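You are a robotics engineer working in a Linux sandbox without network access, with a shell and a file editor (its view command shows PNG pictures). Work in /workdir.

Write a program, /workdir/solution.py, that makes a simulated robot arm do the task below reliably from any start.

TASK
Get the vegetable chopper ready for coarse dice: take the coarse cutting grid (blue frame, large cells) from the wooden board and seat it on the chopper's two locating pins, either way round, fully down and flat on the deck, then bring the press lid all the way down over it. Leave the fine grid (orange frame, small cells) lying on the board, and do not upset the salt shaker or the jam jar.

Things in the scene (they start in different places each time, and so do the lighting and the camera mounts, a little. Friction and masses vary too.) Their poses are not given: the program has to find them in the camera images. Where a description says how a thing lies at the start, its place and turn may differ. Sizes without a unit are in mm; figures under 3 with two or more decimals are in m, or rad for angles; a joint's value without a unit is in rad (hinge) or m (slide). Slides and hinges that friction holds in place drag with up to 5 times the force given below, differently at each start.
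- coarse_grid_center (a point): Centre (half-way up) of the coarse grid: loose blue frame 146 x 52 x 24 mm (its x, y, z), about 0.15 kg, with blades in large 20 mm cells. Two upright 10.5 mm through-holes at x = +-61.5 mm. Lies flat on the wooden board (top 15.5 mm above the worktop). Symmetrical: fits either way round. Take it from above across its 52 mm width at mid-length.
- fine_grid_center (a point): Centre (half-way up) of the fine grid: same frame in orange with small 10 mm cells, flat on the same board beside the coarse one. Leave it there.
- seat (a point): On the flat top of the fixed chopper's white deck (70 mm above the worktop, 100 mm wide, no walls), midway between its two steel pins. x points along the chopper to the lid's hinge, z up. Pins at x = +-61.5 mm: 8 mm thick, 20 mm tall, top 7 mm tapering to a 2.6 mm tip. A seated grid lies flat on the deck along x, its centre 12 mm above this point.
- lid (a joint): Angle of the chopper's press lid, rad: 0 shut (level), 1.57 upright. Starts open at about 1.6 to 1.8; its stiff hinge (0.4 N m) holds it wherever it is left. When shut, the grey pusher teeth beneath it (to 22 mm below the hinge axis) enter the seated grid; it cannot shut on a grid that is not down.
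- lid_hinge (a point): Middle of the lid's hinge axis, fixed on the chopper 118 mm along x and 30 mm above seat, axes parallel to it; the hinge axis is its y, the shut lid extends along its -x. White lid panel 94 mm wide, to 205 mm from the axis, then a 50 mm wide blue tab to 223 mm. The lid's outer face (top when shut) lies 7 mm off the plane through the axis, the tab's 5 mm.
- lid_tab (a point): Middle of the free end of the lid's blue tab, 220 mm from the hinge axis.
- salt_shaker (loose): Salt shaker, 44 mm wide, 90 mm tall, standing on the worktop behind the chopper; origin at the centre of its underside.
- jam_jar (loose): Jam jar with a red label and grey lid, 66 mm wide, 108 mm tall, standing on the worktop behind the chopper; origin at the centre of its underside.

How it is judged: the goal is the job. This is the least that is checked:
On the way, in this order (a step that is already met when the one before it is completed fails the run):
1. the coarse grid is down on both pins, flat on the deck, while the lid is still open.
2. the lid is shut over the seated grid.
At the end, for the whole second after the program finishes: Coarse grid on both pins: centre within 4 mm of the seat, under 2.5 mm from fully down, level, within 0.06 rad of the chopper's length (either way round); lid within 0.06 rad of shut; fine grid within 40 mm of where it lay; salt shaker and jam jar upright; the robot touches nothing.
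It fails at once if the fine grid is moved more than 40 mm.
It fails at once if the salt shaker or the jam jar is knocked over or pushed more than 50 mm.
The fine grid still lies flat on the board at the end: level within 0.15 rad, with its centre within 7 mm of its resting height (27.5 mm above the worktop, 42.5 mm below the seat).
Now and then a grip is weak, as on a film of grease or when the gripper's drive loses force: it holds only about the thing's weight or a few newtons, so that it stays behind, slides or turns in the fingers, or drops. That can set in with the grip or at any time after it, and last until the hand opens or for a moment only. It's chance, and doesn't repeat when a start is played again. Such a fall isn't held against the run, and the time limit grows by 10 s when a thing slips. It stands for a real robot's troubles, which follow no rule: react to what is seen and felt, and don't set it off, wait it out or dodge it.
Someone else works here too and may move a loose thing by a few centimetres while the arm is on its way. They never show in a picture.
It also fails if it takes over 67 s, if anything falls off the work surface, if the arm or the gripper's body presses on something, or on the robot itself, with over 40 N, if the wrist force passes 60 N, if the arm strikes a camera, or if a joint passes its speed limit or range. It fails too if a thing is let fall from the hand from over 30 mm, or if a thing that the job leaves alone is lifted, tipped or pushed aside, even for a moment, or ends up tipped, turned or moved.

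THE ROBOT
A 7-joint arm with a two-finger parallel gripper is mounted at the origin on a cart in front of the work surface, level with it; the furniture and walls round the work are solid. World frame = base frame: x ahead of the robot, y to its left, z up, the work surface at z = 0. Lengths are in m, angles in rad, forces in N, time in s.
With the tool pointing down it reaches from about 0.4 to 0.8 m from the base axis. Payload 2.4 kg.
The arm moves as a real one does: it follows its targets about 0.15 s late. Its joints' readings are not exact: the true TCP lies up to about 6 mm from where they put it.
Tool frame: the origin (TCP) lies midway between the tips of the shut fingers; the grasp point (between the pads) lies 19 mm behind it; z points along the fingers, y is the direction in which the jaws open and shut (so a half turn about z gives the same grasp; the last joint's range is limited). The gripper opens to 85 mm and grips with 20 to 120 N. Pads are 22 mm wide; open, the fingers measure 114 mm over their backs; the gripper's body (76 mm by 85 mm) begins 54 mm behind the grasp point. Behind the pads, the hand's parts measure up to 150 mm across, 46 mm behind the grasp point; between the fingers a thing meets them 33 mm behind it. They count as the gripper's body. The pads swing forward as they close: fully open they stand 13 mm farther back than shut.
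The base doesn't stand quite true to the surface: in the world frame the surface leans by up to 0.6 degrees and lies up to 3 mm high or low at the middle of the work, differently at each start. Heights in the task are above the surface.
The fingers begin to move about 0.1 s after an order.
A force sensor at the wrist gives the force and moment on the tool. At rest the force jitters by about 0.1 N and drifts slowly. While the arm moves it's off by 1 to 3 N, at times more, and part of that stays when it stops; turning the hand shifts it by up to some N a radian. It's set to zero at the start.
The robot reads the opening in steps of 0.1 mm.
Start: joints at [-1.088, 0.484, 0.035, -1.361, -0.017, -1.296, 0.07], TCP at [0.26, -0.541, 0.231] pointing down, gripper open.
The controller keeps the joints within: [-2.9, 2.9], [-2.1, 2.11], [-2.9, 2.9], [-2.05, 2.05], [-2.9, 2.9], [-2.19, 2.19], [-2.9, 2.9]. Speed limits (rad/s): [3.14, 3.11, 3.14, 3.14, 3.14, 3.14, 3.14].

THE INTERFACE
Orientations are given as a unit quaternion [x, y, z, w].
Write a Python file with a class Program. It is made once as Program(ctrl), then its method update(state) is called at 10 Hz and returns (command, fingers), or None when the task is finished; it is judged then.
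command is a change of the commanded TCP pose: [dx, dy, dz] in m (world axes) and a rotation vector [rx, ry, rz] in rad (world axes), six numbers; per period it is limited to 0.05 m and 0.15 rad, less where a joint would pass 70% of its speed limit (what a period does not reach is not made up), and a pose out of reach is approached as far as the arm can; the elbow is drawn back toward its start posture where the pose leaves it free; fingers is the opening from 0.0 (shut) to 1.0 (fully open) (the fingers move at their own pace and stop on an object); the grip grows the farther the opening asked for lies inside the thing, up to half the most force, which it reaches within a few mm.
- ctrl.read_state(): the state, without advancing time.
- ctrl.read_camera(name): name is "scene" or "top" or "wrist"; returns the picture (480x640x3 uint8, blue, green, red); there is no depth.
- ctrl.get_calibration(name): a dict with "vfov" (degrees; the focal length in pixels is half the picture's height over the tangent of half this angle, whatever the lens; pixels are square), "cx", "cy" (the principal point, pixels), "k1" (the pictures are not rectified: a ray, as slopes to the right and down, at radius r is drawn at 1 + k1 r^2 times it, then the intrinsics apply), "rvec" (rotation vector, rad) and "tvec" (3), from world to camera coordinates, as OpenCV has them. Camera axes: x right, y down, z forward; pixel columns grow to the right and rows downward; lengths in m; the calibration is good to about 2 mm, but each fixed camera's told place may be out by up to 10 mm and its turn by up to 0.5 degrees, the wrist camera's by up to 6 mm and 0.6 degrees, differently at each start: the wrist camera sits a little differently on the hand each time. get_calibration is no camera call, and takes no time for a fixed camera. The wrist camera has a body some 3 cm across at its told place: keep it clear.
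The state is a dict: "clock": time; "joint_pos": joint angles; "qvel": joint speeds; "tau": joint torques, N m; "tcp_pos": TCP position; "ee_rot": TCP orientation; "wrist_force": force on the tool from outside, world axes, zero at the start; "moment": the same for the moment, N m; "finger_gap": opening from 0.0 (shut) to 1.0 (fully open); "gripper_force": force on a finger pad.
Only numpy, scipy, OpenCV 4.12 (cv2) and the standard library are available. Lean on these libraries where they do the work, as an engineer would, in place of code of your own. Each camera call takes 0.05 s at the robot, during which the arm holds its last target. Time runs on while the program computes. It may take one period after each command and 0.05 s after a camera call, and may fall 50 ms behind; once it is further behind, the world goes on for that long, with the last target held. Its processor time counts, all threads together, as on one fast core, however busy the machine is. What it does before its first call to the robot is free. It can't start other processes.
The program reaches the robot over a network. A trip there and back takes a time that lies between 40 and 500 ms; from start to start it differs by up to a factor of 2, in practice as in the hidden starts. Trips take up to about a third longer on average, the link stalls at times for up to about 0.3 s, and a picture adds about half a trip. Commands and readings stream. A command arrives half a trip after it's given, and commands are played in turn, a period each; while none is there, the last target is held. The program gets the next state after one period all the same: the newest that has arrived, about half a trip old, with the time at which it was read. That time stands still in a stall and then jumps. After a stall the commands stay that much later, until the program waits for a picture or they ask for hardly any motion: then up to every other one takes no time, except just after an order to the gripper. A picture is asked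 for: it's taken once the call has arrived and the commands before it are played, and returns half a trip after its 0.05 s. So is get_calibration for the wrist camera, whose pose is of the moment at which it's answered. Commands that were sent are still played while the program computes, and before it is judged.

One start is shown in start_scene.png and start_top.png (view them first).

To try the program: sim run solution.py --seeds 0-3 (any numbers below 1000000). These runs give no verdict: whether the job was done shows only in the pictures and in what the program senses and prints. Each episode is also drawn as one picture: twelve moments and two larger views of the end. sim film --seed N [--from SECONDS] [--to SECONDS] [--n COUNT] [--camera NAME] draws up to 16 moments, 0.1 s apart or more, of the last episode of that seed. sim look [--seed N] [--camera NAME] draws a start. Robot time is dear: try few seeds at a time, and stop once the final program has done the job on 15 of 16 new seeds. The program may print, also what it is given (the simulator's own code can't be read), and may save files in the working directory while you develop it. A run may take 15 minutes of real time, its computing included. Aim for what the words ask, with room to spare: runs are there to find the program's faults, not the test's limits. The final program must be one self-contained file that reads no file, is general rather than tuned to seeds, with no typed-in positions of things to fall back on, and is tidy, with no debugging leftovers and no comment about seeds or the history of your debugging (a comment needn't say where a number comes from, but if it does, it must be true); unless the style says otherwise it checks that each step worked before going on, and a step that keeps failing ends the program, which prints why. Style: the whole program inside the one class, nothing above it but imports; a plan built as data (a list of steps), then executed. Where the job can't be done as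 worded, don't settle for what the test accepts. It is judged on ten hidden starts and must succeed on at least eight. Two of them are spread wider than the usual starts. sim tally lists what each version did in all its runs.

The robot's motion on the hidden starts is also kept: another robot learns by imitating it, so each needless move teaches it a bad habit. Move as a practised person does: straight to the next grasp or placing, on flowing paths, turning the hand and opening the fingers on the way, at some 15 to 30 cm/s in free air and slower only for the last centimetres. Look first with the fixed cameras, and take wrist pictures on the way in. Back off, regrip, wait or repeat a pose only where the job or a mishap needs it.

View /workdir/start_scene.png

View /workdir/start_top.png

```bash
cd /workdir; ls -la; sim --help; sim run --help; sim look --help; sim film --help; nproc; python3 -c "import cv2,scipy,numpy;print(cv2.__version__,scipy.__version__,numpy.__version__)"
```

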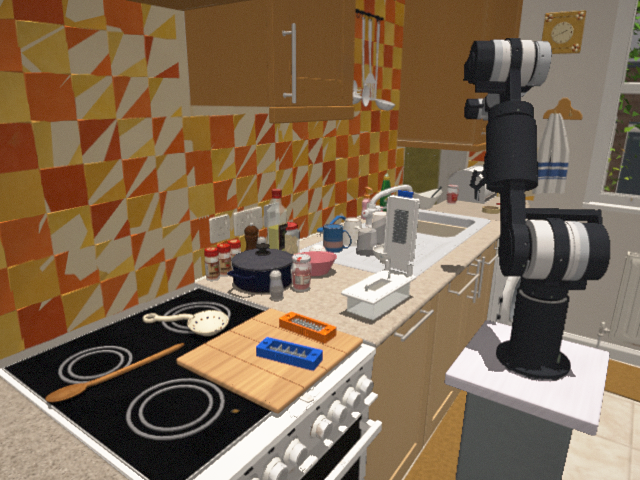

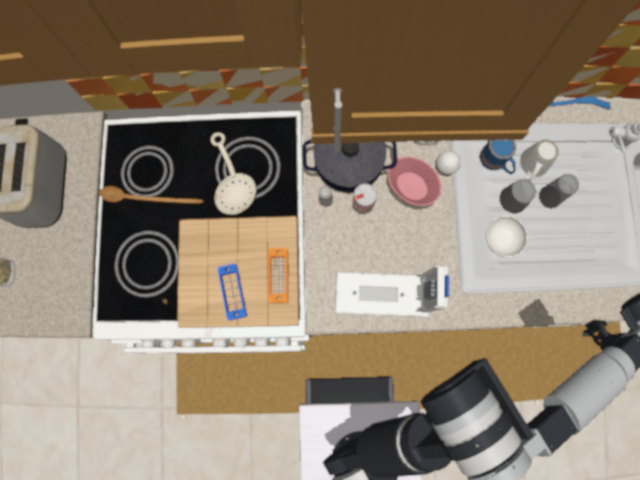

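```text
total 908
drwxr-xr-x  3 agent agent   4096 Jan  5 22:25 .
drwxr-xr-x 23 root  root    4096 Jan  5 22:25 ..
drwxr-xr-x  2 agent agent   4096 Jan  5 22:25 pics
-rw-r--r--  1 agent agent 539475 Jan  1  1970 start_scene.png
-rw-r--r--  1 agent agent 376679 Jan  1  1970 start_top.png
usage: sim [-h] {run,look,film,tally} ...

positional arguments:
  {run,look,film,tally}

options:
  -h, --help            show this help message and exit
usage: sim run [-h] [--seeds SEEDS] [--film] program

positional arguments:
  program

options:
  -h, --help     show this help message and exit
  --seeds SEEDS
  --film
usage: sim look [-h] [--seed SEED] [--camera CAMERA]

options:
  -h, --help       show this help message and exit
  --seed SEED
  --camera CAMERA
usage: sim film [-h] [--seed SEED] [--from START] [--to STOP] [--n N]
                [--camera CAMERA]

options:
  -h, --help       show this help message and exit
  --seed SEED
  --from START
  --to STOP
  --n N
  --camera CAMERA
4
4.12.0 1.16.1 2.3.5
```

```bash
cd /workdir; mkdir -p d; cat > probe.py <<'E'
import numpy as np, cv2, pickle, time
class Program:
    def __init__(s, ctrl):
        s.c=ctrl
    def update(s, st):
        out={'st':st}
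        for n in ['scene','top','wrist']:
            t=s.c.read_state()['clock']
            out[n]=(s.c.read_camera(n), s.c.get_calibration(n))
            print(n,t,s.c.read_state()['clock'],out[n][1])
        print(st)
        import glob
        k=int(abs(out['top'][1]['tvec'][0])*1e7)
        pickle.dump(out,open('d/probe_%d.pkl'%k,'wb'));print('saved',k)
        return None
E
sim run probe.py --seeds 0-3; ls d pics; for i in 4 5 6 7 8 9; do sim look --seed $i --camera top; done
```

```text
seed 0: ran (1.97 s)
  peaks (forces smoothed over 0.04 s; joint_speed as a share of its limit): {'wrist_N': 0.03, 'joint_speed': 0.0}
  printed:
    scene 0.0 0.1333 {'vfov': 55.588468145807155, 'cx': 317.3887605941264, 'cy': 243.2906061604007, 'k1': -0.02748046226940251, 'rvec': array([ 0.63518391, -2.19332134,  1.58435117]), 'tvec': array([0.47709446, 0.24547865, 1.02719785])}
    top 0.1333 0.3583 {'vfov': 46.595096295445266, 'cx': 324.64629808035073, 'cy': 232.0961242703818, 'k1': -0.16243306483110184, 'rvec': array([ 2.13095237, -2.13211611,  0.1767202 ]), 'tvec': array([0.08928794, 0.59314651, 1.41636925])}
    wrist 0.3583 0.6333 {'vfov': 63.617364317787434, 'cx': 324.4320626974058, 'cy': 244.4560315431035, 'k1': -0.07004202187910448, 'rvec': array([-0.68015581,  2.97766618,  0.41111425]), 'tvec': array([-0.01579942,  0.54260634,  0.54090266])}
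    {'clock': 0.0, 'joint_pos': array([-1.08829356,  0.48451988,  0.03536889, -1.36105542, -0.01701129,
           -1.29650993,  0.07010226]), 'qvel': array([-0.00112726, -0.00076678, -0.00113843,  0.00023048,  0.00023648,
            0.00193886,  0.00027266]), 'tau': array([-1.21743097e-01, -3.91054201e+01, -1.49820126e+00,  1.66941401e+01,
           -6.12215893e-01,  2.16124987e-02,  7.73354349e-03]), 'tcp_pos': array([ 0.26037823, -0.54050174,  0.2312204 ]), 'ee_rot': array([ 8.46756895e-01, -5.31980027e-01, -6.37305878e-05, -8.91974357e-05]), 'wrist_force': array([0., 0., 0.]), 'moment': array([-0.00141999, -0.0009185 , -0.0021359 ]), 'gripper_force': 0.0, 'finger_gap': 0.999344262295082}
    saved 892879
seed 1: ran (1.76 s)
  peaks (forces smoothed over 0.04 s; joint_speed as a share of its limit): {'wrist_N': 0.03, 'joint_speed': 0.0}
  printed:
    scene 0.0 0.1083 {'vfov': 55.588468145807155, 'cx': 317.3887605941264, 'cy': 243.2906061604007, 'k1': -0.02748046226940251, 'rvec': array([ 0.69805842, -2.17823372,  1.58350971]), 'tvec': array([0.52465698, 0.25493523, 1.01983241])}
    top 0.1083 0.225 {'vfov': 46.595096295445266, 'cx': 324.64629808035073, 'cy': 232.0961242703818, 'k1': -0.16243306483110184, 'rvec': array([ 2.13175576, -2.17226808,  0.1509204 ]), 'tvec': array([0.08745668, 0.55123063, 1.42575218])}
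    wrist 0.225 0.4333 {'vfov': 63.617364317787434, 'cx': 324.4320626974058, 'cy': 244.4560315431035, 'k1': -0.07004202187910448, 'rvec': array([-0.68010932,  2.9776744 ,  0.41111478]), 'tvec': array([-0.01580238,  0.54260649,  0.54089774])}
    {'clock': 0.0, 'joint_pos': array([-1.08831726,  0.48452108,  0.03536013, -1.36105742, -0.01701418,
           -1.29650362,  0.07009956]), 'qvel': array([-0.00103737, -0.00021631,  0.00113168,  0.00141987,  0.00052553,
            0.00046852,  0.00032632]), 'tau': array([ 2.44408826e-01, -3.91518850e+01, -1.34299612e+00,  1.66927768e+01,
           -5.83534709e-01,  2.13337169e-02,  7.60665962e-03]), 'tcp_pos': array([ 0.26036064, -0.54051088,  0.23121941]), 'ee_rot': array([ 8.46749465e-01, -5.31991853e-01, -6.40276282e-05, -8.54988473e-05]), 'wrist_force': array([0., 0., 0.]), 'moment': array([ 0.00210772, -0.00482237,  0.00142675]), 'gripper_force': 0.0, 'finger_gap': 0.999344262295082}
    saved 874566
seed 2: ran (1.99 s)
  peaks (forces smoothed over 0.04 s; joint_speed as a share of its limit): {'wrist_N': 0.02, 'joint_speed': 0.0}
  printed:
    scene 0.0 0.225 {'vfov': 55.588468145807155, 'cx': 317.3887605941264, 'cy': 243.2906061604007, 'k1': -0.02748046226940251, 'rvec': array([ 0.68440356, -2.18979694,  1.5788674 ]), 'tvec': array([0.4824426 , 0.25004838, 1.02723786])}
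    top 0.225 0.3833 {'vfov': 46.595096295445266, 'cx': 324.64629808035073, 'cy': 232.0961242703818, 'k1': -0.16243306483110184, 'rvec': array([ 2.09427959, -2.16026021,  0.16547933]), 'tvec': array([0.09648547, 0.57536309, 1.44083679])}
    wrist 0.3833 0.6417 {'vfov': 63.617364317787434, 'cx': 324.4320626974058, 'cy': 244.4560315431035, 'k1': -0.07004202187910448, 'rvec': array([-0.68005707,  2.97721871,  0.41258729]), 'tvec': array([-0.01580718,  0.54235124,  0.54082106])}
    {'clock': 0.0, 'joint_pos': array([-1.08828465,  0.48552122,  0.03536946, -1.36105263, -0.01701167,
           -1.29650491,  0.07010021]), 'qvel': array([ 0.00071338,  0.00048214,  0.00101753, -0.00099029,  0.00044934,
            0.00028549,  0.00015757]), 'tau': array([-2.08365813e-01, -3.49804774e+01, -1.54386655e+00,  1.66894419e+01,
           -6.14594370e-01,  2.06063838e-02, -1.30685515e-03]), 'tcp_pos': array([ 0.26036757, -0.54046927,  0.23062108]), 'ee_rot': array([ 8.46759802e-01, -5.31975075e-01, -4.92960082e-04, -3.39266082e-04]), 'wrist_force': array([0., 0., 0.]), 'moment': array([ 0.00053082,  0.00276934, -0.00150828]), 'gripper_force': 0.0, 'finger_gap': 0.999344262295082}
    saved 964854
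seed 3: ran (1.88 s)
  peaks (forces smoothed over 0.04 s; joint_speed as a share of its limit): {'wrist_N': 0.02, 'joint_speed': 0.0}
  printed:
    scene 0.0 0.125 {'vfov': 55.588468145807155, 'cx': 317.3887605941264, 'cy': 243.2906061604007, 'k1': -0.02748046226940251, 'rvec': array([ 0.70490617, -2.16432409,  1.60686013]), 'tvec': array([0.49682929, 0.27415023, 1.02474086])}
    top 0.125 0.2917 {'vfov': 46.595096295445266, 'cx': 324.64629808035073, 'cy': 232.0961242703818, 'k1': -0.16243306483110184, 'rvec': array([ 2.12146179, -2.14839219,  0.16864584]), 'tvec': array([0.08109393, 0.5686726 , 1.43537382])}
    wrist 0.2917 0.55 {'vfov': 63.617364317787434, 'cx': 324.4320626974058, 'cy': 244.4560315431035, 'k1': -0.07004202187910448, 'rvec': array([-0.68007719,  2.97721516,  0.41259007]), 'tvec': array([-0.01580591,  0.542349  ,  0.54082339])}
    {'clock': 0.0, 'joint_pos': array([-1.08827645,  0.48552793,  0.03537262, -1.36105292, -0.01700719,
           -1.29650064,  0.07010083]), 'qvel': array([ 0.00019271,  0.00069679, -0.00024551, -0.00033319, -0.00010951,
           -0.00037018,  0.0001754 ]), 'tau': array([-3.44764258e-01, -3.52207507e+01, -1.64368979e+00,  1.66359999e+01,
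           -6.23991575e-01,  8.27580526e-03,  9.40454687e-03]), 'tcp_pos': array([ 0.26037529, -0.54046669,  0.2306166 ]), 'ee_rot': array([ 8.46762237e-01, -5.31971197e-01, -4.92715679e-04, -3.42549945e-04]), 'wrist_force': array([0., 0., 0.]), 'moment': array([-0.00140278, -0.00195012, -0.00298207]), 'gripper_force': 0.0, 'finger_gap': 0.999344262295082}
    saved 810939
4 run
d:
probe_810939.pkl
probe_874566.pkl
probe_892879.pkl
probe_964854.pkl

pics:
picture: /workdir/pics/look_1.png
picture: /workdir/pics/look_2.png
picture: /workdir/pics/look_3.png
picture: /workdir/pics/look_4.png
picture: /workdir/pics/look_5.png
picture: /workdir/pics/look_6.png
```

```bash
cd /workdir; cat > v.py <<'E'
import cv2,pickle,glob,numpy as np
ims=[pickle.load(open(f'd/probe_{k}.pkl','rb')) for k in (892879,874566,964854,810939)]
tops=[d['top'][0] for d in ims]+[cv2.imread(f'pics/look_{i}.png') for i in range(1,7)]
print([t.shape for t in tops])
c=[cv2.resize(t[130:380,130:530],None,fx=1.5,fy=1.5,interpolation=cv2.INTER_CUBIC) for t in tops[:9]]
cv2.imwrite('a.png',np.vstack([np.hstack(c[i:i+3]) for i in (0,3,6)]))
c=[cv2.resize(d['scene'][0][160:420,150:490],None,fx=2.5,fy=2.5,interpolation=cv2.INTER_CUBIC) for d in ims]
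cv2.imwrite('b.png',np.vstack([np.hstack(c[i:i+2]) for i in (0,2)]))
cv2.imwrite('c.png',ims[0]['wrist'][0])
from scipy.spatial.transform import Rotation as R
for d in ims:
  for n in ['scene','top','wrist']:
    k=d[n][1];r=R.from_rotvec(k['rvec']).as_matrix();p=-r.T@k['tvec'];print(n,p,r[2])
  T=R.from_quat(d['st']['ee_rot']).as_matrix();print(T.T@(p-d['st']['tcp_pos']));print(T.T@r.T);print(T)
E
python3 v.py
```

View /workdir/a.png

View /workdir/b.png

View /workdir/c.png

```text
[(480, 640, 3), (480, 640, 3), (480, 640, 3), (480, 640, 3), (480, 640, 3), (480, 640, 3), (480, 640, 3), (480, 640, 3), (480, 640, 3), (480, 640, 3)]
scene [-0.11233342  1.00762732  0.56132228] [ 0.53183791 -0.78953882 -0.30623013]
top [0.3464781  0.08379557 1.49627143] [ 0.16820387  0.00352374 -0.98574593]
wrist [ 0.27563716 -0.60954388  0.37380124] [-0.11646406  0.24437409 -0.96266164]
[ 0.06879451  0.01620503 -0.14259615]
[[ 4.70238840e-05 -9.62717191e-01 -2.70509905e-01]
 [ 9.99999387e-01  3.44607657e-04 -1.05258941e-03]
 [ 1.10656570e-03 -2.70509690e-01  9.62716616e-01]]
[[ 4.33994494e-01 -9.00915523e-01 -1.30261207e-05]
 [-9.00915500e-01 -4.33994486e-01  2.18863887e-04]
 [-2.02831138e-04 -8.32502878e-05 -9.99999976e-01]]
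scene [-0.08993818  1.03059336  0.55686938] [ 0.55204006 -0.77453452 -0.30878479]
top [0.35335697 0.08375686 1.48741278] [ 0.13627175 -0.00457276 -0.99066094]
wrist [ 0.27561795 -0.6095517   0.37379585] [-0.11646256  0.24437588 -0.96266136]
[ 0.06879356  0.01620494 -0.1425914 ]
[[ 4.49326525e-05 -9.62715981e-01 -2.70514209e-01]
 [ 9.99999386e-01  3.42694005e-04 -1.05349132e-03]
 [ 1.10691652e-03 -2.70513996e-01  9.62715406e-01]]
[[ 4.33969329e-01 -9.00927645e-01 -1.74613395e-05]
 [-9.00927623e-01 -4.33969322e-01  2.12916560e-04]
 [-1.99400100e-04 -7.66678534e-05 -9.99999977e-01]]
scene [-0.11936381  1.00977328  0.56267476] [ 0.54431196 -0.77768021 -0.31454408]
top [0.32815444 0.06296844 1.51812794] [ 0.16772533  0.0104888  -0.98577797]
wrist [ 0.27569463 -0.60964169  0.37311077] [-0.11691991  0.24524333 -0.96238529]
[ 0.06879974  0.01620572 -0.14257287]
[[ 4.27809973e-05 -9.62710114e-01 -2.70535090e-01]
 [ 9.99999386e-01  3.40687684e-04 -1.05421633e-03]
 [ 1.10707269e-03 -2.70534879e-01  9.62709538e-01]]
[[ 4.34004554e-01 -9.00910552e-01 -4.73875364e-04]
 [-9.00909883e-01 -4.34004810e-01  1.09903871e-03]
 [-1.19579976e-03 -5.00688083e-05 -9.99999284e-01]]
scene [-0.11306921  1.02463049  0.55627263] [ 0.55294737 -0.77995682 -0.29311526]
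top [0.3306108  0.06897777 1.50870849] [ 0.16132245  0.00333163 -0.98689613]
wrist [ 0.27570199 -0.60963723  0.37311267] [-0.11692057  0.24524446 -0.96238492]
[ 0.0687973   0.01620504 -0.14257956]
[[ 4.64996973e-05 -9.62710583e-01 -2.70533421e-01]
 [ 9.99999389e-01  3.43641365e-04 -1.05098848e-03]
 [ 1.10476421e-03 -2.70533207e-01  9.62710010e-01]]
[[ 4.34012806e-01 -9.00906578e-01 -4.69972652e-04]
 [-9.00905903e-01 -4.34013057e-01  1.10433781e-03]
 [-1.19887947e-03 -5.58956176e-05 -9.99999280e-01]]
```

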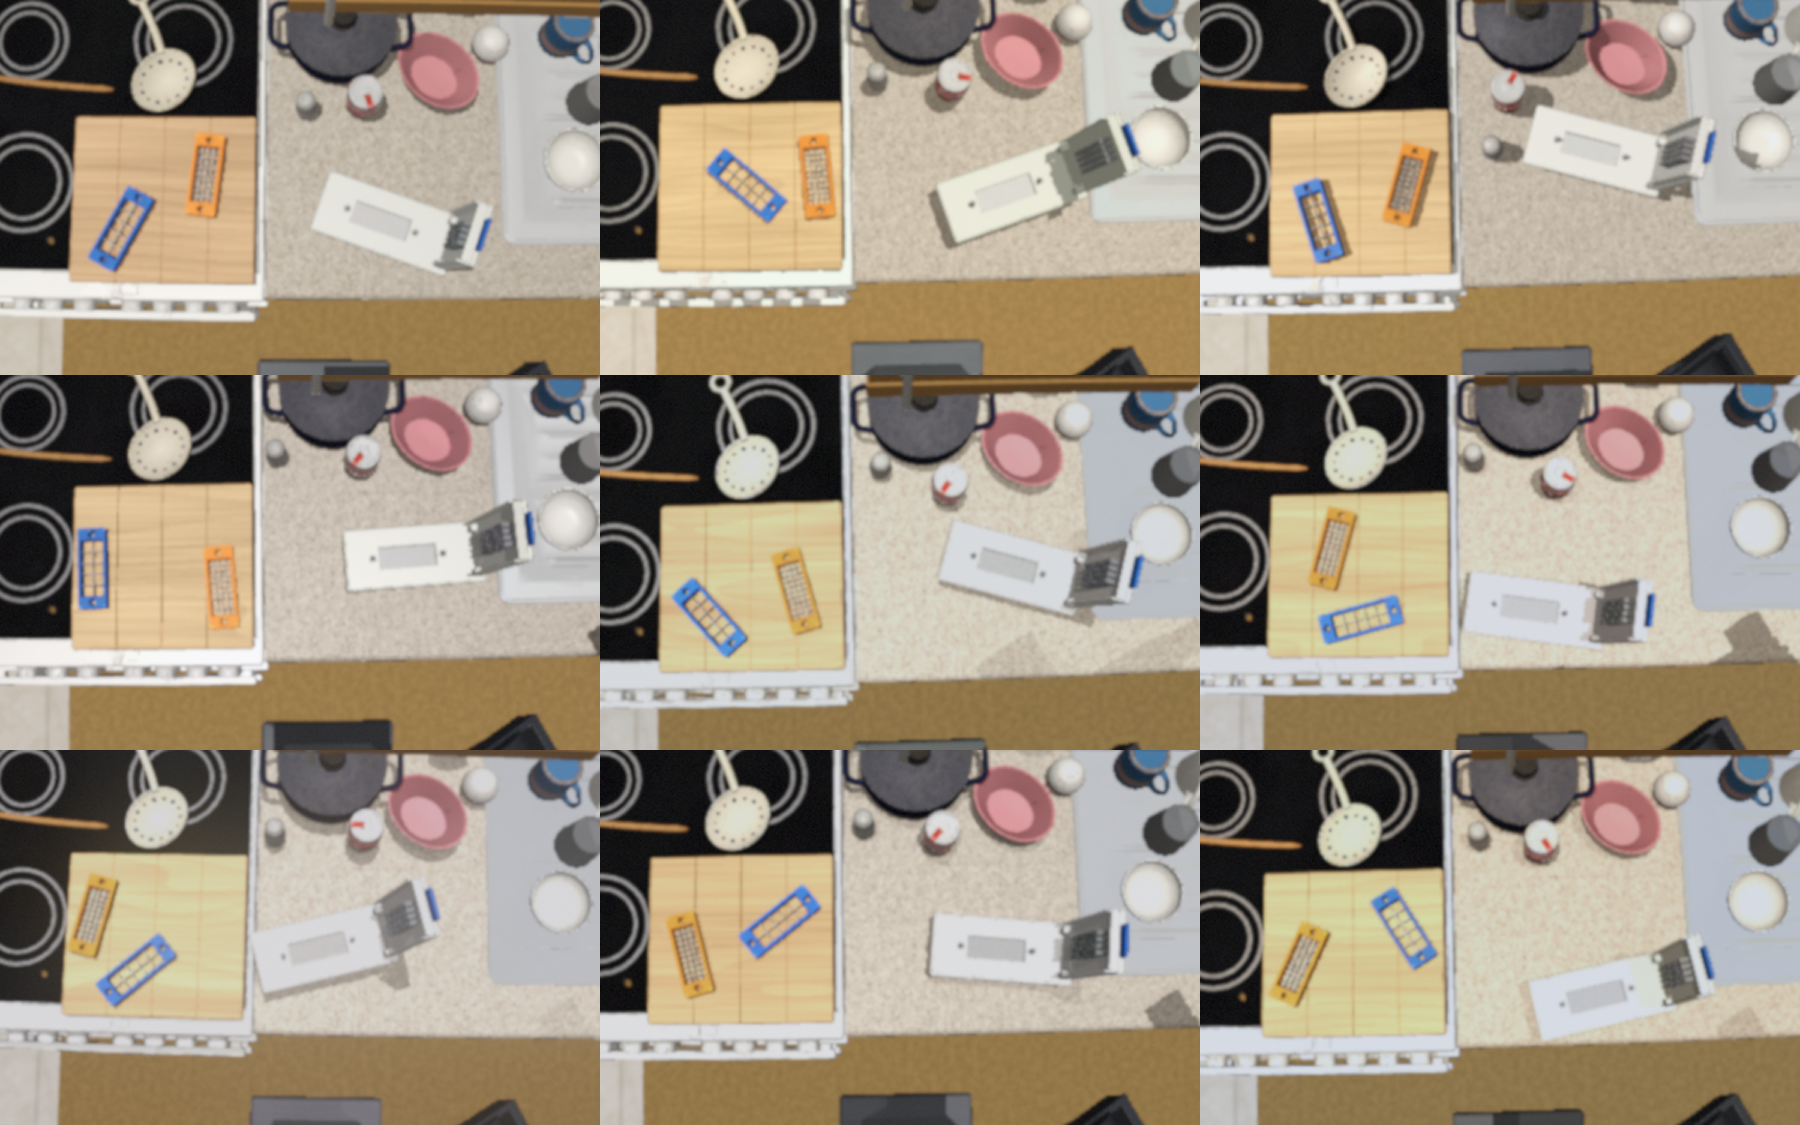

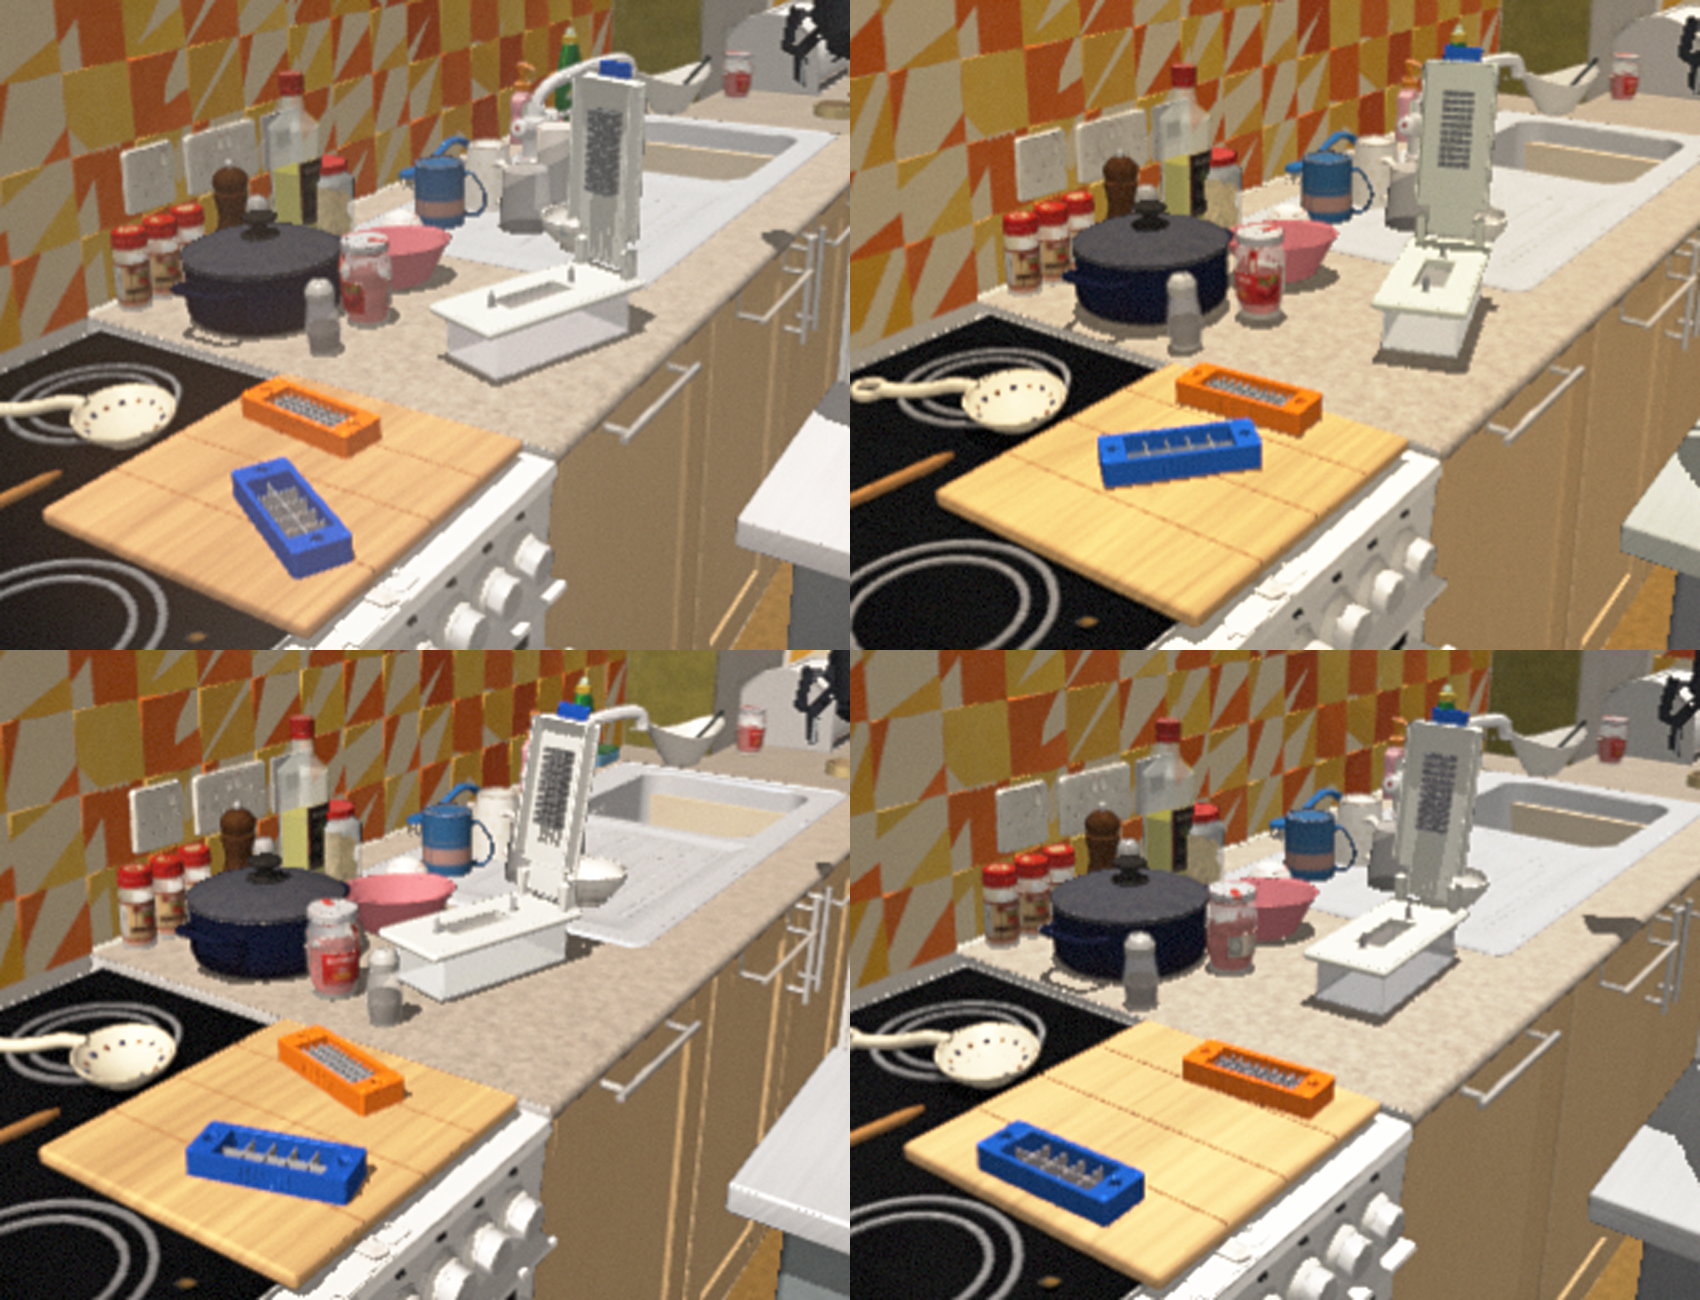

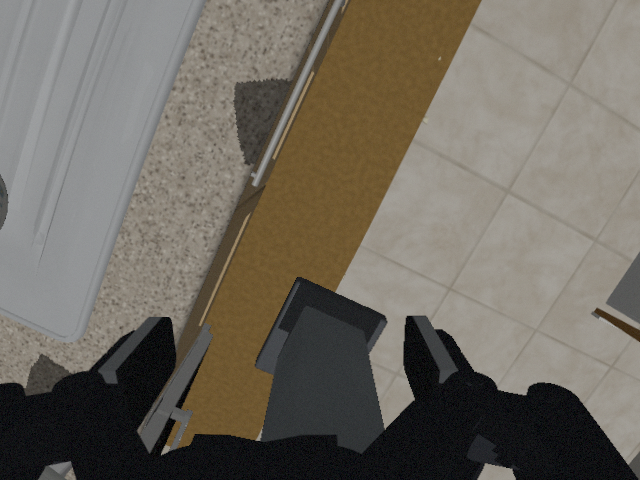

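```bash
cd /workdir; cat > u.py <<'E'
import cv2,pickle,glob,numpy as np
from scipy.spatial.transform import Rotation as R
def KD(c):
    f=240/np.tan(np.radians(c['vfov'])/2);return np.array([[f,0,c['cx']],[0,f,c['cy']],[0,0,1]]),np.array([c['k1'],0,0,0.])
def proj(c,P):
    K,D=KD(c);return cv2.projectPoints(np.asarray(P,float).reshape(-1,3),c['rvec'],c['tvec'],K,D)[0].reshape(-1,2)
def ray(c,uv):
    K,D=KD(c);n=cv2.undistortPoints(np.array(uv,float).reshape(-1,1,2),K,D).reshape(2);r=R.from_rotvec(c['rvec']).as_matrix()
    d=r.T@np.r_[n,1];return -r.T@c['tvec'],d/np.linalg.norm(d)
def tri(rs):
    A=sum(np.eye(3)-np.outer(d,d) for o,d in rs);b=sum((np.eye(3)-np.outer(d,d))@o for o,d in rs);return np.linalg.solve(A,b)
def onz(c,uv,z):
    o,d=ray(c,uv);return o+d*(z-o[2])/d[2]
E
cat > v.py <<'E'
from u import *
ims=[pickle.load(open(f'd/probe_{k}.pkl','rb')) for k in (892879,874566,964854,810939)]
o=[]
for d in ims:
    im,c=d['top']
    X,Y=np.meshgrid(0.75-np.arange(800)*.0005,0.2-np.arange(900)*.0005,indexing='ij')
    uv=proj(c,np.stack([X,Y,X*0+.07],-1)).reshape(800,900,2).astype('f4')
    o.append(cv2.remap(im,uv,None,cv2.INTER_CUBIC))
cv2.imwrite('a.png',np.vstack([np.hstack(o[:2]),np.hstack(o[2:])]))
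o=[cv2.resize(d['wrist'][0][280:440,60:520],None,fx=2,fy=2,interpolation=cv2.INTER_CUBIC) for d in ims]
cv2.imwrite('c.png',np.vstack([np.hstack(o[:2]),np.hstack(o[2:])]))
cv2.imwrite('b.png',cv2.resize(np.hstack([ims[0]['scene'][0],ims[0]['top'][0]]),None,fx=1.5,fy=1.5))
E
python3 v.py
```

View /workdir/a.png

View /workdir/b.png

View /workdir/c.png

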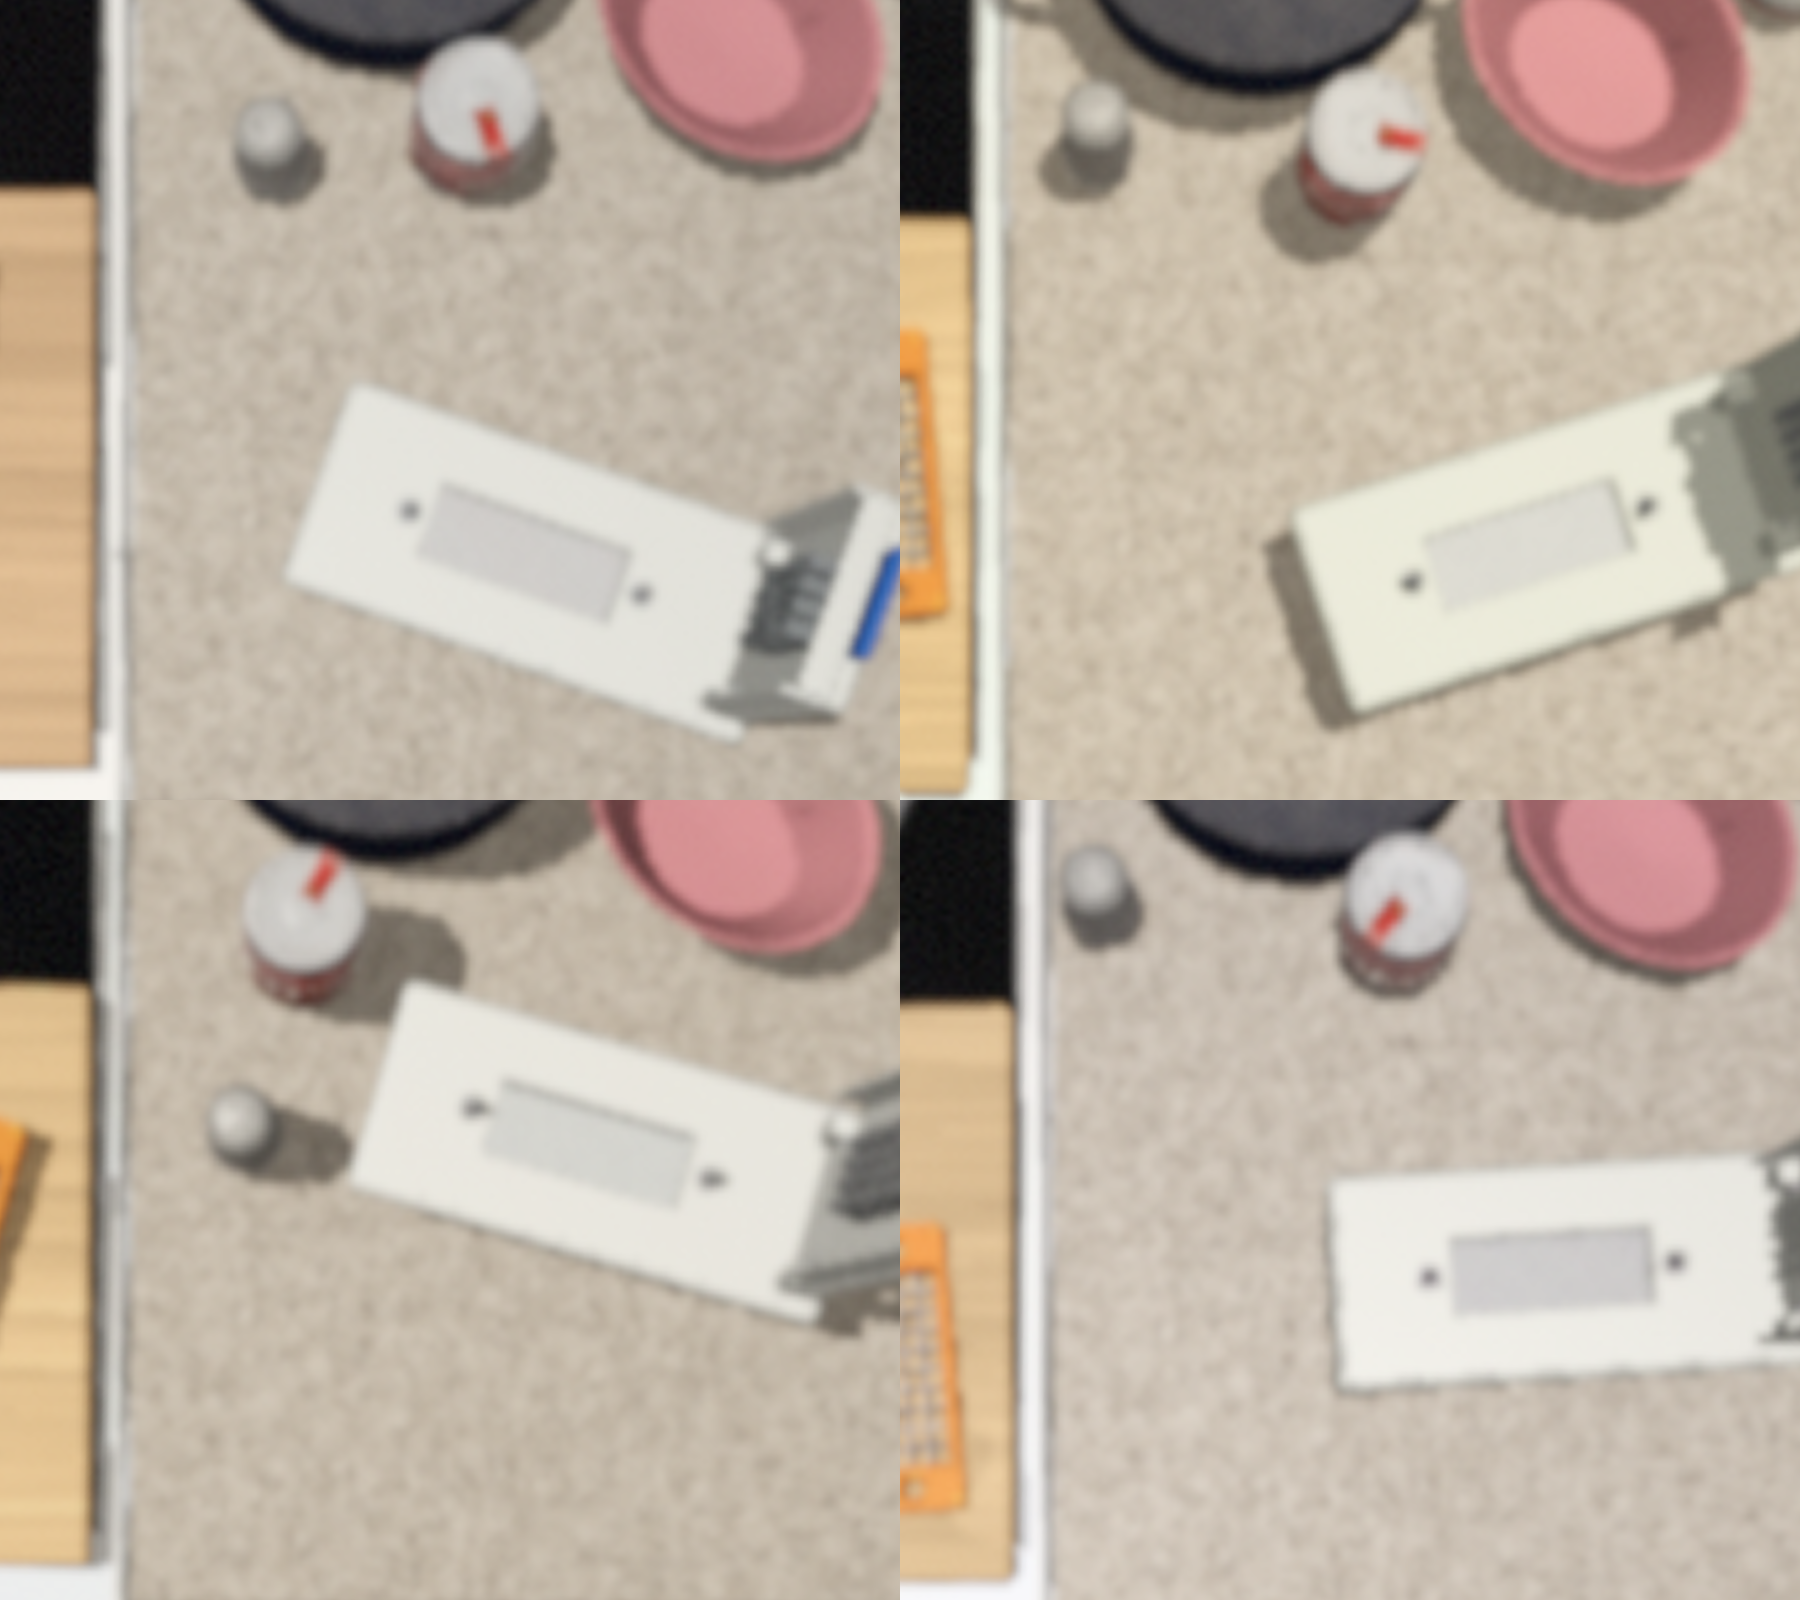

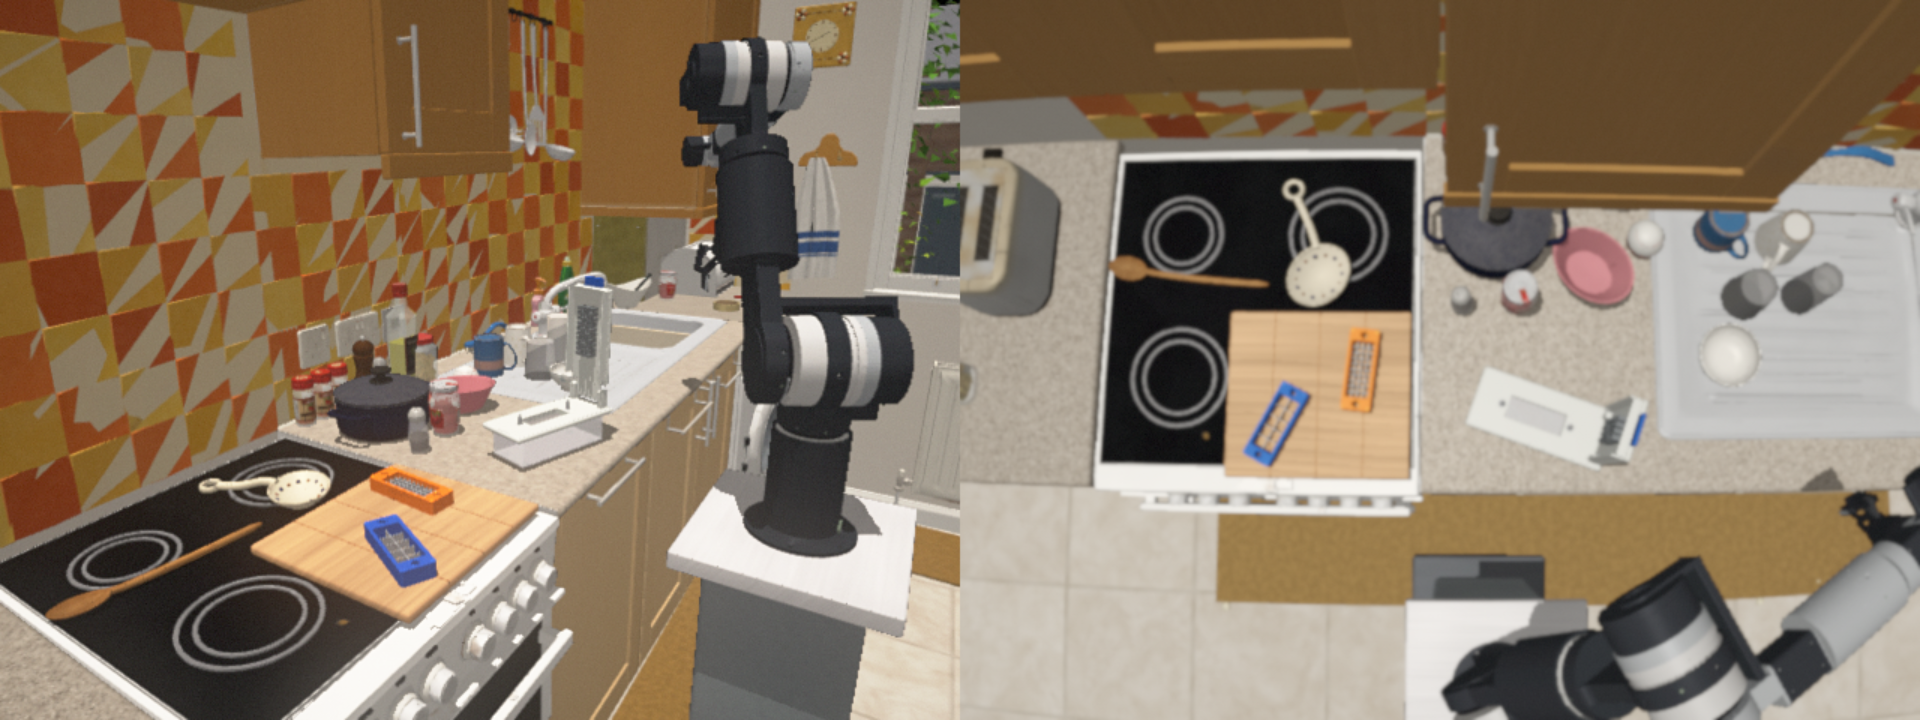

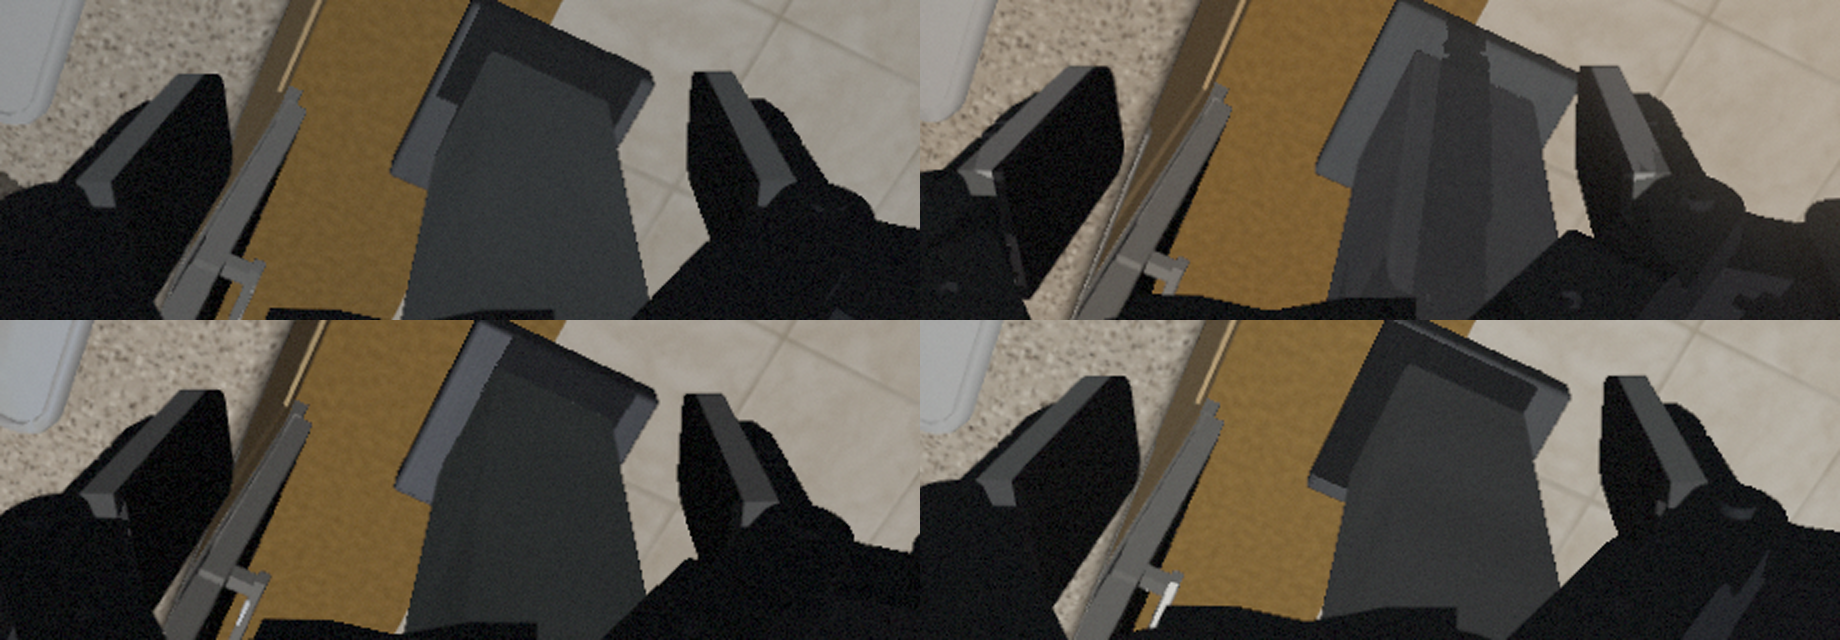

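```bash
cd /workdir; cat > coarse.py <<'E'
from u import *
import time
def plan_view(im,c,z,res=0.003,x0=0.30,x1=0.85,y0=-0.40,y1=0.65):
    X,Y=np.meshgrid(np.arange(x0,x1,res),np.arange(y0,y1,res))
    K,D=KD(c);r=R.from_rotvec(c['rvec']).as_matrix()
    P=np.stack([X,Y,X*0+z],-1)@r.T+c['tvec'];n=P[...,:2]/P[...,2:];n=n*(1+D[0]*(n**2).sum(-1,keepdims=True))
    uv=(n*K[0,0]+K[:2,2]).astype('f4')
    return cv2.remap(im,uv,None,cv2.INTER_LINEAR),np.array([x0,y0]),res
def blue(im):
    f=im.astype('f4');return (f[...,0]-f[...,2])/(f[...,0]+f[...,2]+30)
def find_grid(im,c):
    v,o,res=plan_view(im,c,0.035,0.002)
    m=(blue(v)>0.2).astype('u1');m=cv2.morphologyEx(m,cv2.MORPH_CLOSE,np.ones((5,5),'u1'))
    best=[]
    for k in cv2.findContours(m,cv2.RETR_EXTERNAL,cv2.CHAIN_APPROX_SIMPLE)[0]:
        ce,(w,h),a=cv2.minAreaRect(k)
        if w<h:w,h,a=h,w,a+90
        best.append((abs(w*res-.146)+abs(h*res-.052),*(o+res*np.array(ce)),np.radians(a)))
    return sorted(best)
def find_chop(im,c):
    v,o,res=plan_view(im,c,0.072,0.003)
    g=np.log(v[...,0].astype('f4')+10)
    bh=cv2.morphologyEx(g,cv2.MORPH_BLACKHAT,cv2.getStructuringElement(cv2.MORPH_ELLIPSE,(7,7)))
    bh=cv2.GaussianBlur(bh,(0,0),0.7)
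    pk=np.argwhere((bh==cv2.dilate(bh,np.ones((5,5))))&(bh>0.1))[:,::-1].astype('f4')
    d=np.linalg.norm(pk[:,None]-pk,axis=2)*res
    I,J=np.nonzero(abs(d-.123)<.007)
    X,Y=[a.ravel() for a in np.meshgrid(np.arange(-.102,.08,.003),np.arange(-.042,.043,.003))]
    pin=np.hypot(abs(X)-.0615,Y);win=(abs(X)<.046)&(abs(Y)<.015);deck=((abs(X)>.055)|(abs(Y)>.024))&(pin>.012)
    ce=(pk[I]+pk[J])/2;ex=(pk[J]-pk[I])/d[I,J,None];ey=ex[:,::-1]*[-1,1]
    uv=(ce[:,None]+ex[:,None]*X[:,None]+ey[:,None]*Y[:,None]).astype('f4')
    s=cv2.remap(g,uv,None,cv2.INTER_LINEAR)
    lev=np.median(s[:,deck],1);rough=np.mean(abs(s[:,deck]-lev[:,None]),1)
    dark=np.minimum(lev-s[:,(pin<.004)&(X>0)].mean(1),lev-s[:,(pin<.004)&(X<0)].mean(1))
    sc=np.minimum(dark,.3)/(rough+.01)*(lev>np.log(140))
    k=np.argsort(-sc)[:4]
    return [(sc[i],*(o+res*ce[i]),np.arctan2(ex[i,1],ex[i,0]),rough[i],dark[i]) for i in k]
if __name__=='__main__':
    np.set_printoptions(precision=3,suppress=True)
    ims=[pickle.load(open(f'd/probe_{k}.pkl','rb')) for k in (892879,874566,964854,810939)]
    d=ims[0]
    print('cupboard',tri([ray(d['scene'][1],(388/1.5,178/1.5)),ray(d['top'][1],(485/1.5,205/1.5))]),tri([ray(d['scene'][1],(419/1.5,145/1.5)),ray(d['top'][1],(525/1.5,220/1.5))]),tri([ray(d['scene'][1],(415/1.5,25/1.5)),ray(d['top'][1],(531/1.5,130/1.5))]))
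    for im,c in [d['top'] for d in ims]+[(cv2.imread(f'pics/look_{i}.png'),ims[3]['top'][1]) for i in range(1,7)]:
        t=time.time();print(np.array(find_grid(im,c)[:2]));print(np.array(find_chop(im,c)),time.time()-t)
E
python3 coarse.py
```

```text
cupboard [0.688 0.086 0.515] [0.651 0.039 0.567] [0.666 0.034 0.761]
[[ 0.004  0.462  0.39   2.644]
 [ 0.13   0.823 -0.391  3.142]]
[[15.383  0.474 -0.062  1.226  0.004  0.218]
 [15.355  0.474 -0.062 -1.915  0.004  0.221]
 [ 3.151  0.67  -0.082 -1.398  0.085  0.451]
 [ 2.923  0.498  0.314 -1.618  0.082  0.268]] 0.2804250717163086
[[ 0.088  0.476  0.304  0.857]
 [ 0.117  0.803 -0.379  0.635]]
[[22.39   0.477 -0.113 -1.272  0.003  0.298]
 [ 3.928  0.477 -0.113  1.869  0.065  0.296]
 [ 2.272  0.518  0.209 -3.039  0.122  0.595]
 [ 2.234  0.518  0.209  0.102  0.124  0.595]] 0.24046945571899414
[[ 0.002  0.469  0.394  0.302]
 [ 0.129  0.824 -0.39   0.464]]
[[21.897  0.579 -0.097  1.279  0.003  0.282]
 [21.556  0.579 -0.097 -1.862  0.003  0.284]
 [ 2.602  0.477  0.152  0.     0.105  0.423]
 [ 2.466  0.55   0.108  2.356  0.112  0.347]] 0.20740723609924316
[[ 0.005  0.505  0.433  0.036]
 [ 0.134  0.567 -0.355  3.142]]
[[13.206  0.514 -0.125 -1.498  0.009  0.246]
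 [12.728  0.514 -0.125  1.644  0.009  0.237]
 [ 2.875  0.471  0.202  0.075  0.094  0.431]
 [ 2.815  0.471  0.202 -3.067  0.097  0.431]] 0.22375893592834473
[[ 0.002  0.417  0.402  0.749]
 [ 0.119  0.789 -0.384  0.574]]
[[23.896  0.499 -0.125 -1.846  0.001  0.259]
 [23.461  0.499 -0.125  1.296  0.001  0.259]
 [ 3.703  0.446 -0.088 -1.853  0.068  0.289]
 [ 3.571  0.444 -0.092 -1.856  0.071  0.289]] 0.31397104263305664
[[ 0.006  0.412  0.309  1.837]
 [ 0.127  0.797 -0.385  0.559]]
[[19.18   0.426  0.012 -1.716  0.001  0.209]
 [ 9.194  0.426  0.012  1.425  0.013  0.209]
 [ 2.292  0.643 -0.081 -1.344  0.121  0.535]
 [ 1.974  0.465  0.142  0.173  0.142  0.328]] 0.277315616607666
[[0.051 0.442 0.371 2.239]
 [0.113 0.489 0.312 0.785]]
[[13.859  0.487  0.032 -1.349  0.001  0.155]
 [13.495  0.487  0.032  1.792  0.001  0.155]
 [ 3.803  0.422  0.038 -1.349  0.059  0.261]
 [ 3.791  0.426 -0.061  1.523  0.052  0.236]] 0.06534790992736816
[[ 0.001  0.542  0.276  2.246]
 [ 0.112  0.82  -0.377  0.695]]
[[21.86   0.486 -0.104 -1.668  0.002  0.256]
 [16.803  0.486 -0.104  1.474  0.005  0.256]
 [ 2.743  0.456 -0.094 -2.185  0.079  0.245]
 [ 2.365  0.538  0.179  3.142  0.117  0.327]] 0.26581406593322754
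[[ 0.121  0.798 -0.38   0.661]
 [ 0.127  0.479  0.201  2.096]]
[[12.189  0.404 -0.103 -1.349  0.006  0.198]
 [ 6.099  0.404 -0.103  1.792  0.022  0.198]
 [ 2.717  0.472  0.158  3.142  0.091  0.275]
 [ 2.681  0.499  0.159 -3.118  0.093  0.275]] 0.2733652591705322
[[ 0.005  0.556  0.241  2.909]
 [ 0.131  0.471 -0.366  0.18 ]]
[[20.45   0.413 -0.127 -1.398  0.001  0.229]
 [20.368  0.413 -0.127  1.744  0.001  0.229]
 [ 2.986  0.537  0.246 -0.124  0.07   0.239]
 [ 2.671  0.538  0.253 -0.227  0.074  0.225]] 0.4996306896209717
```

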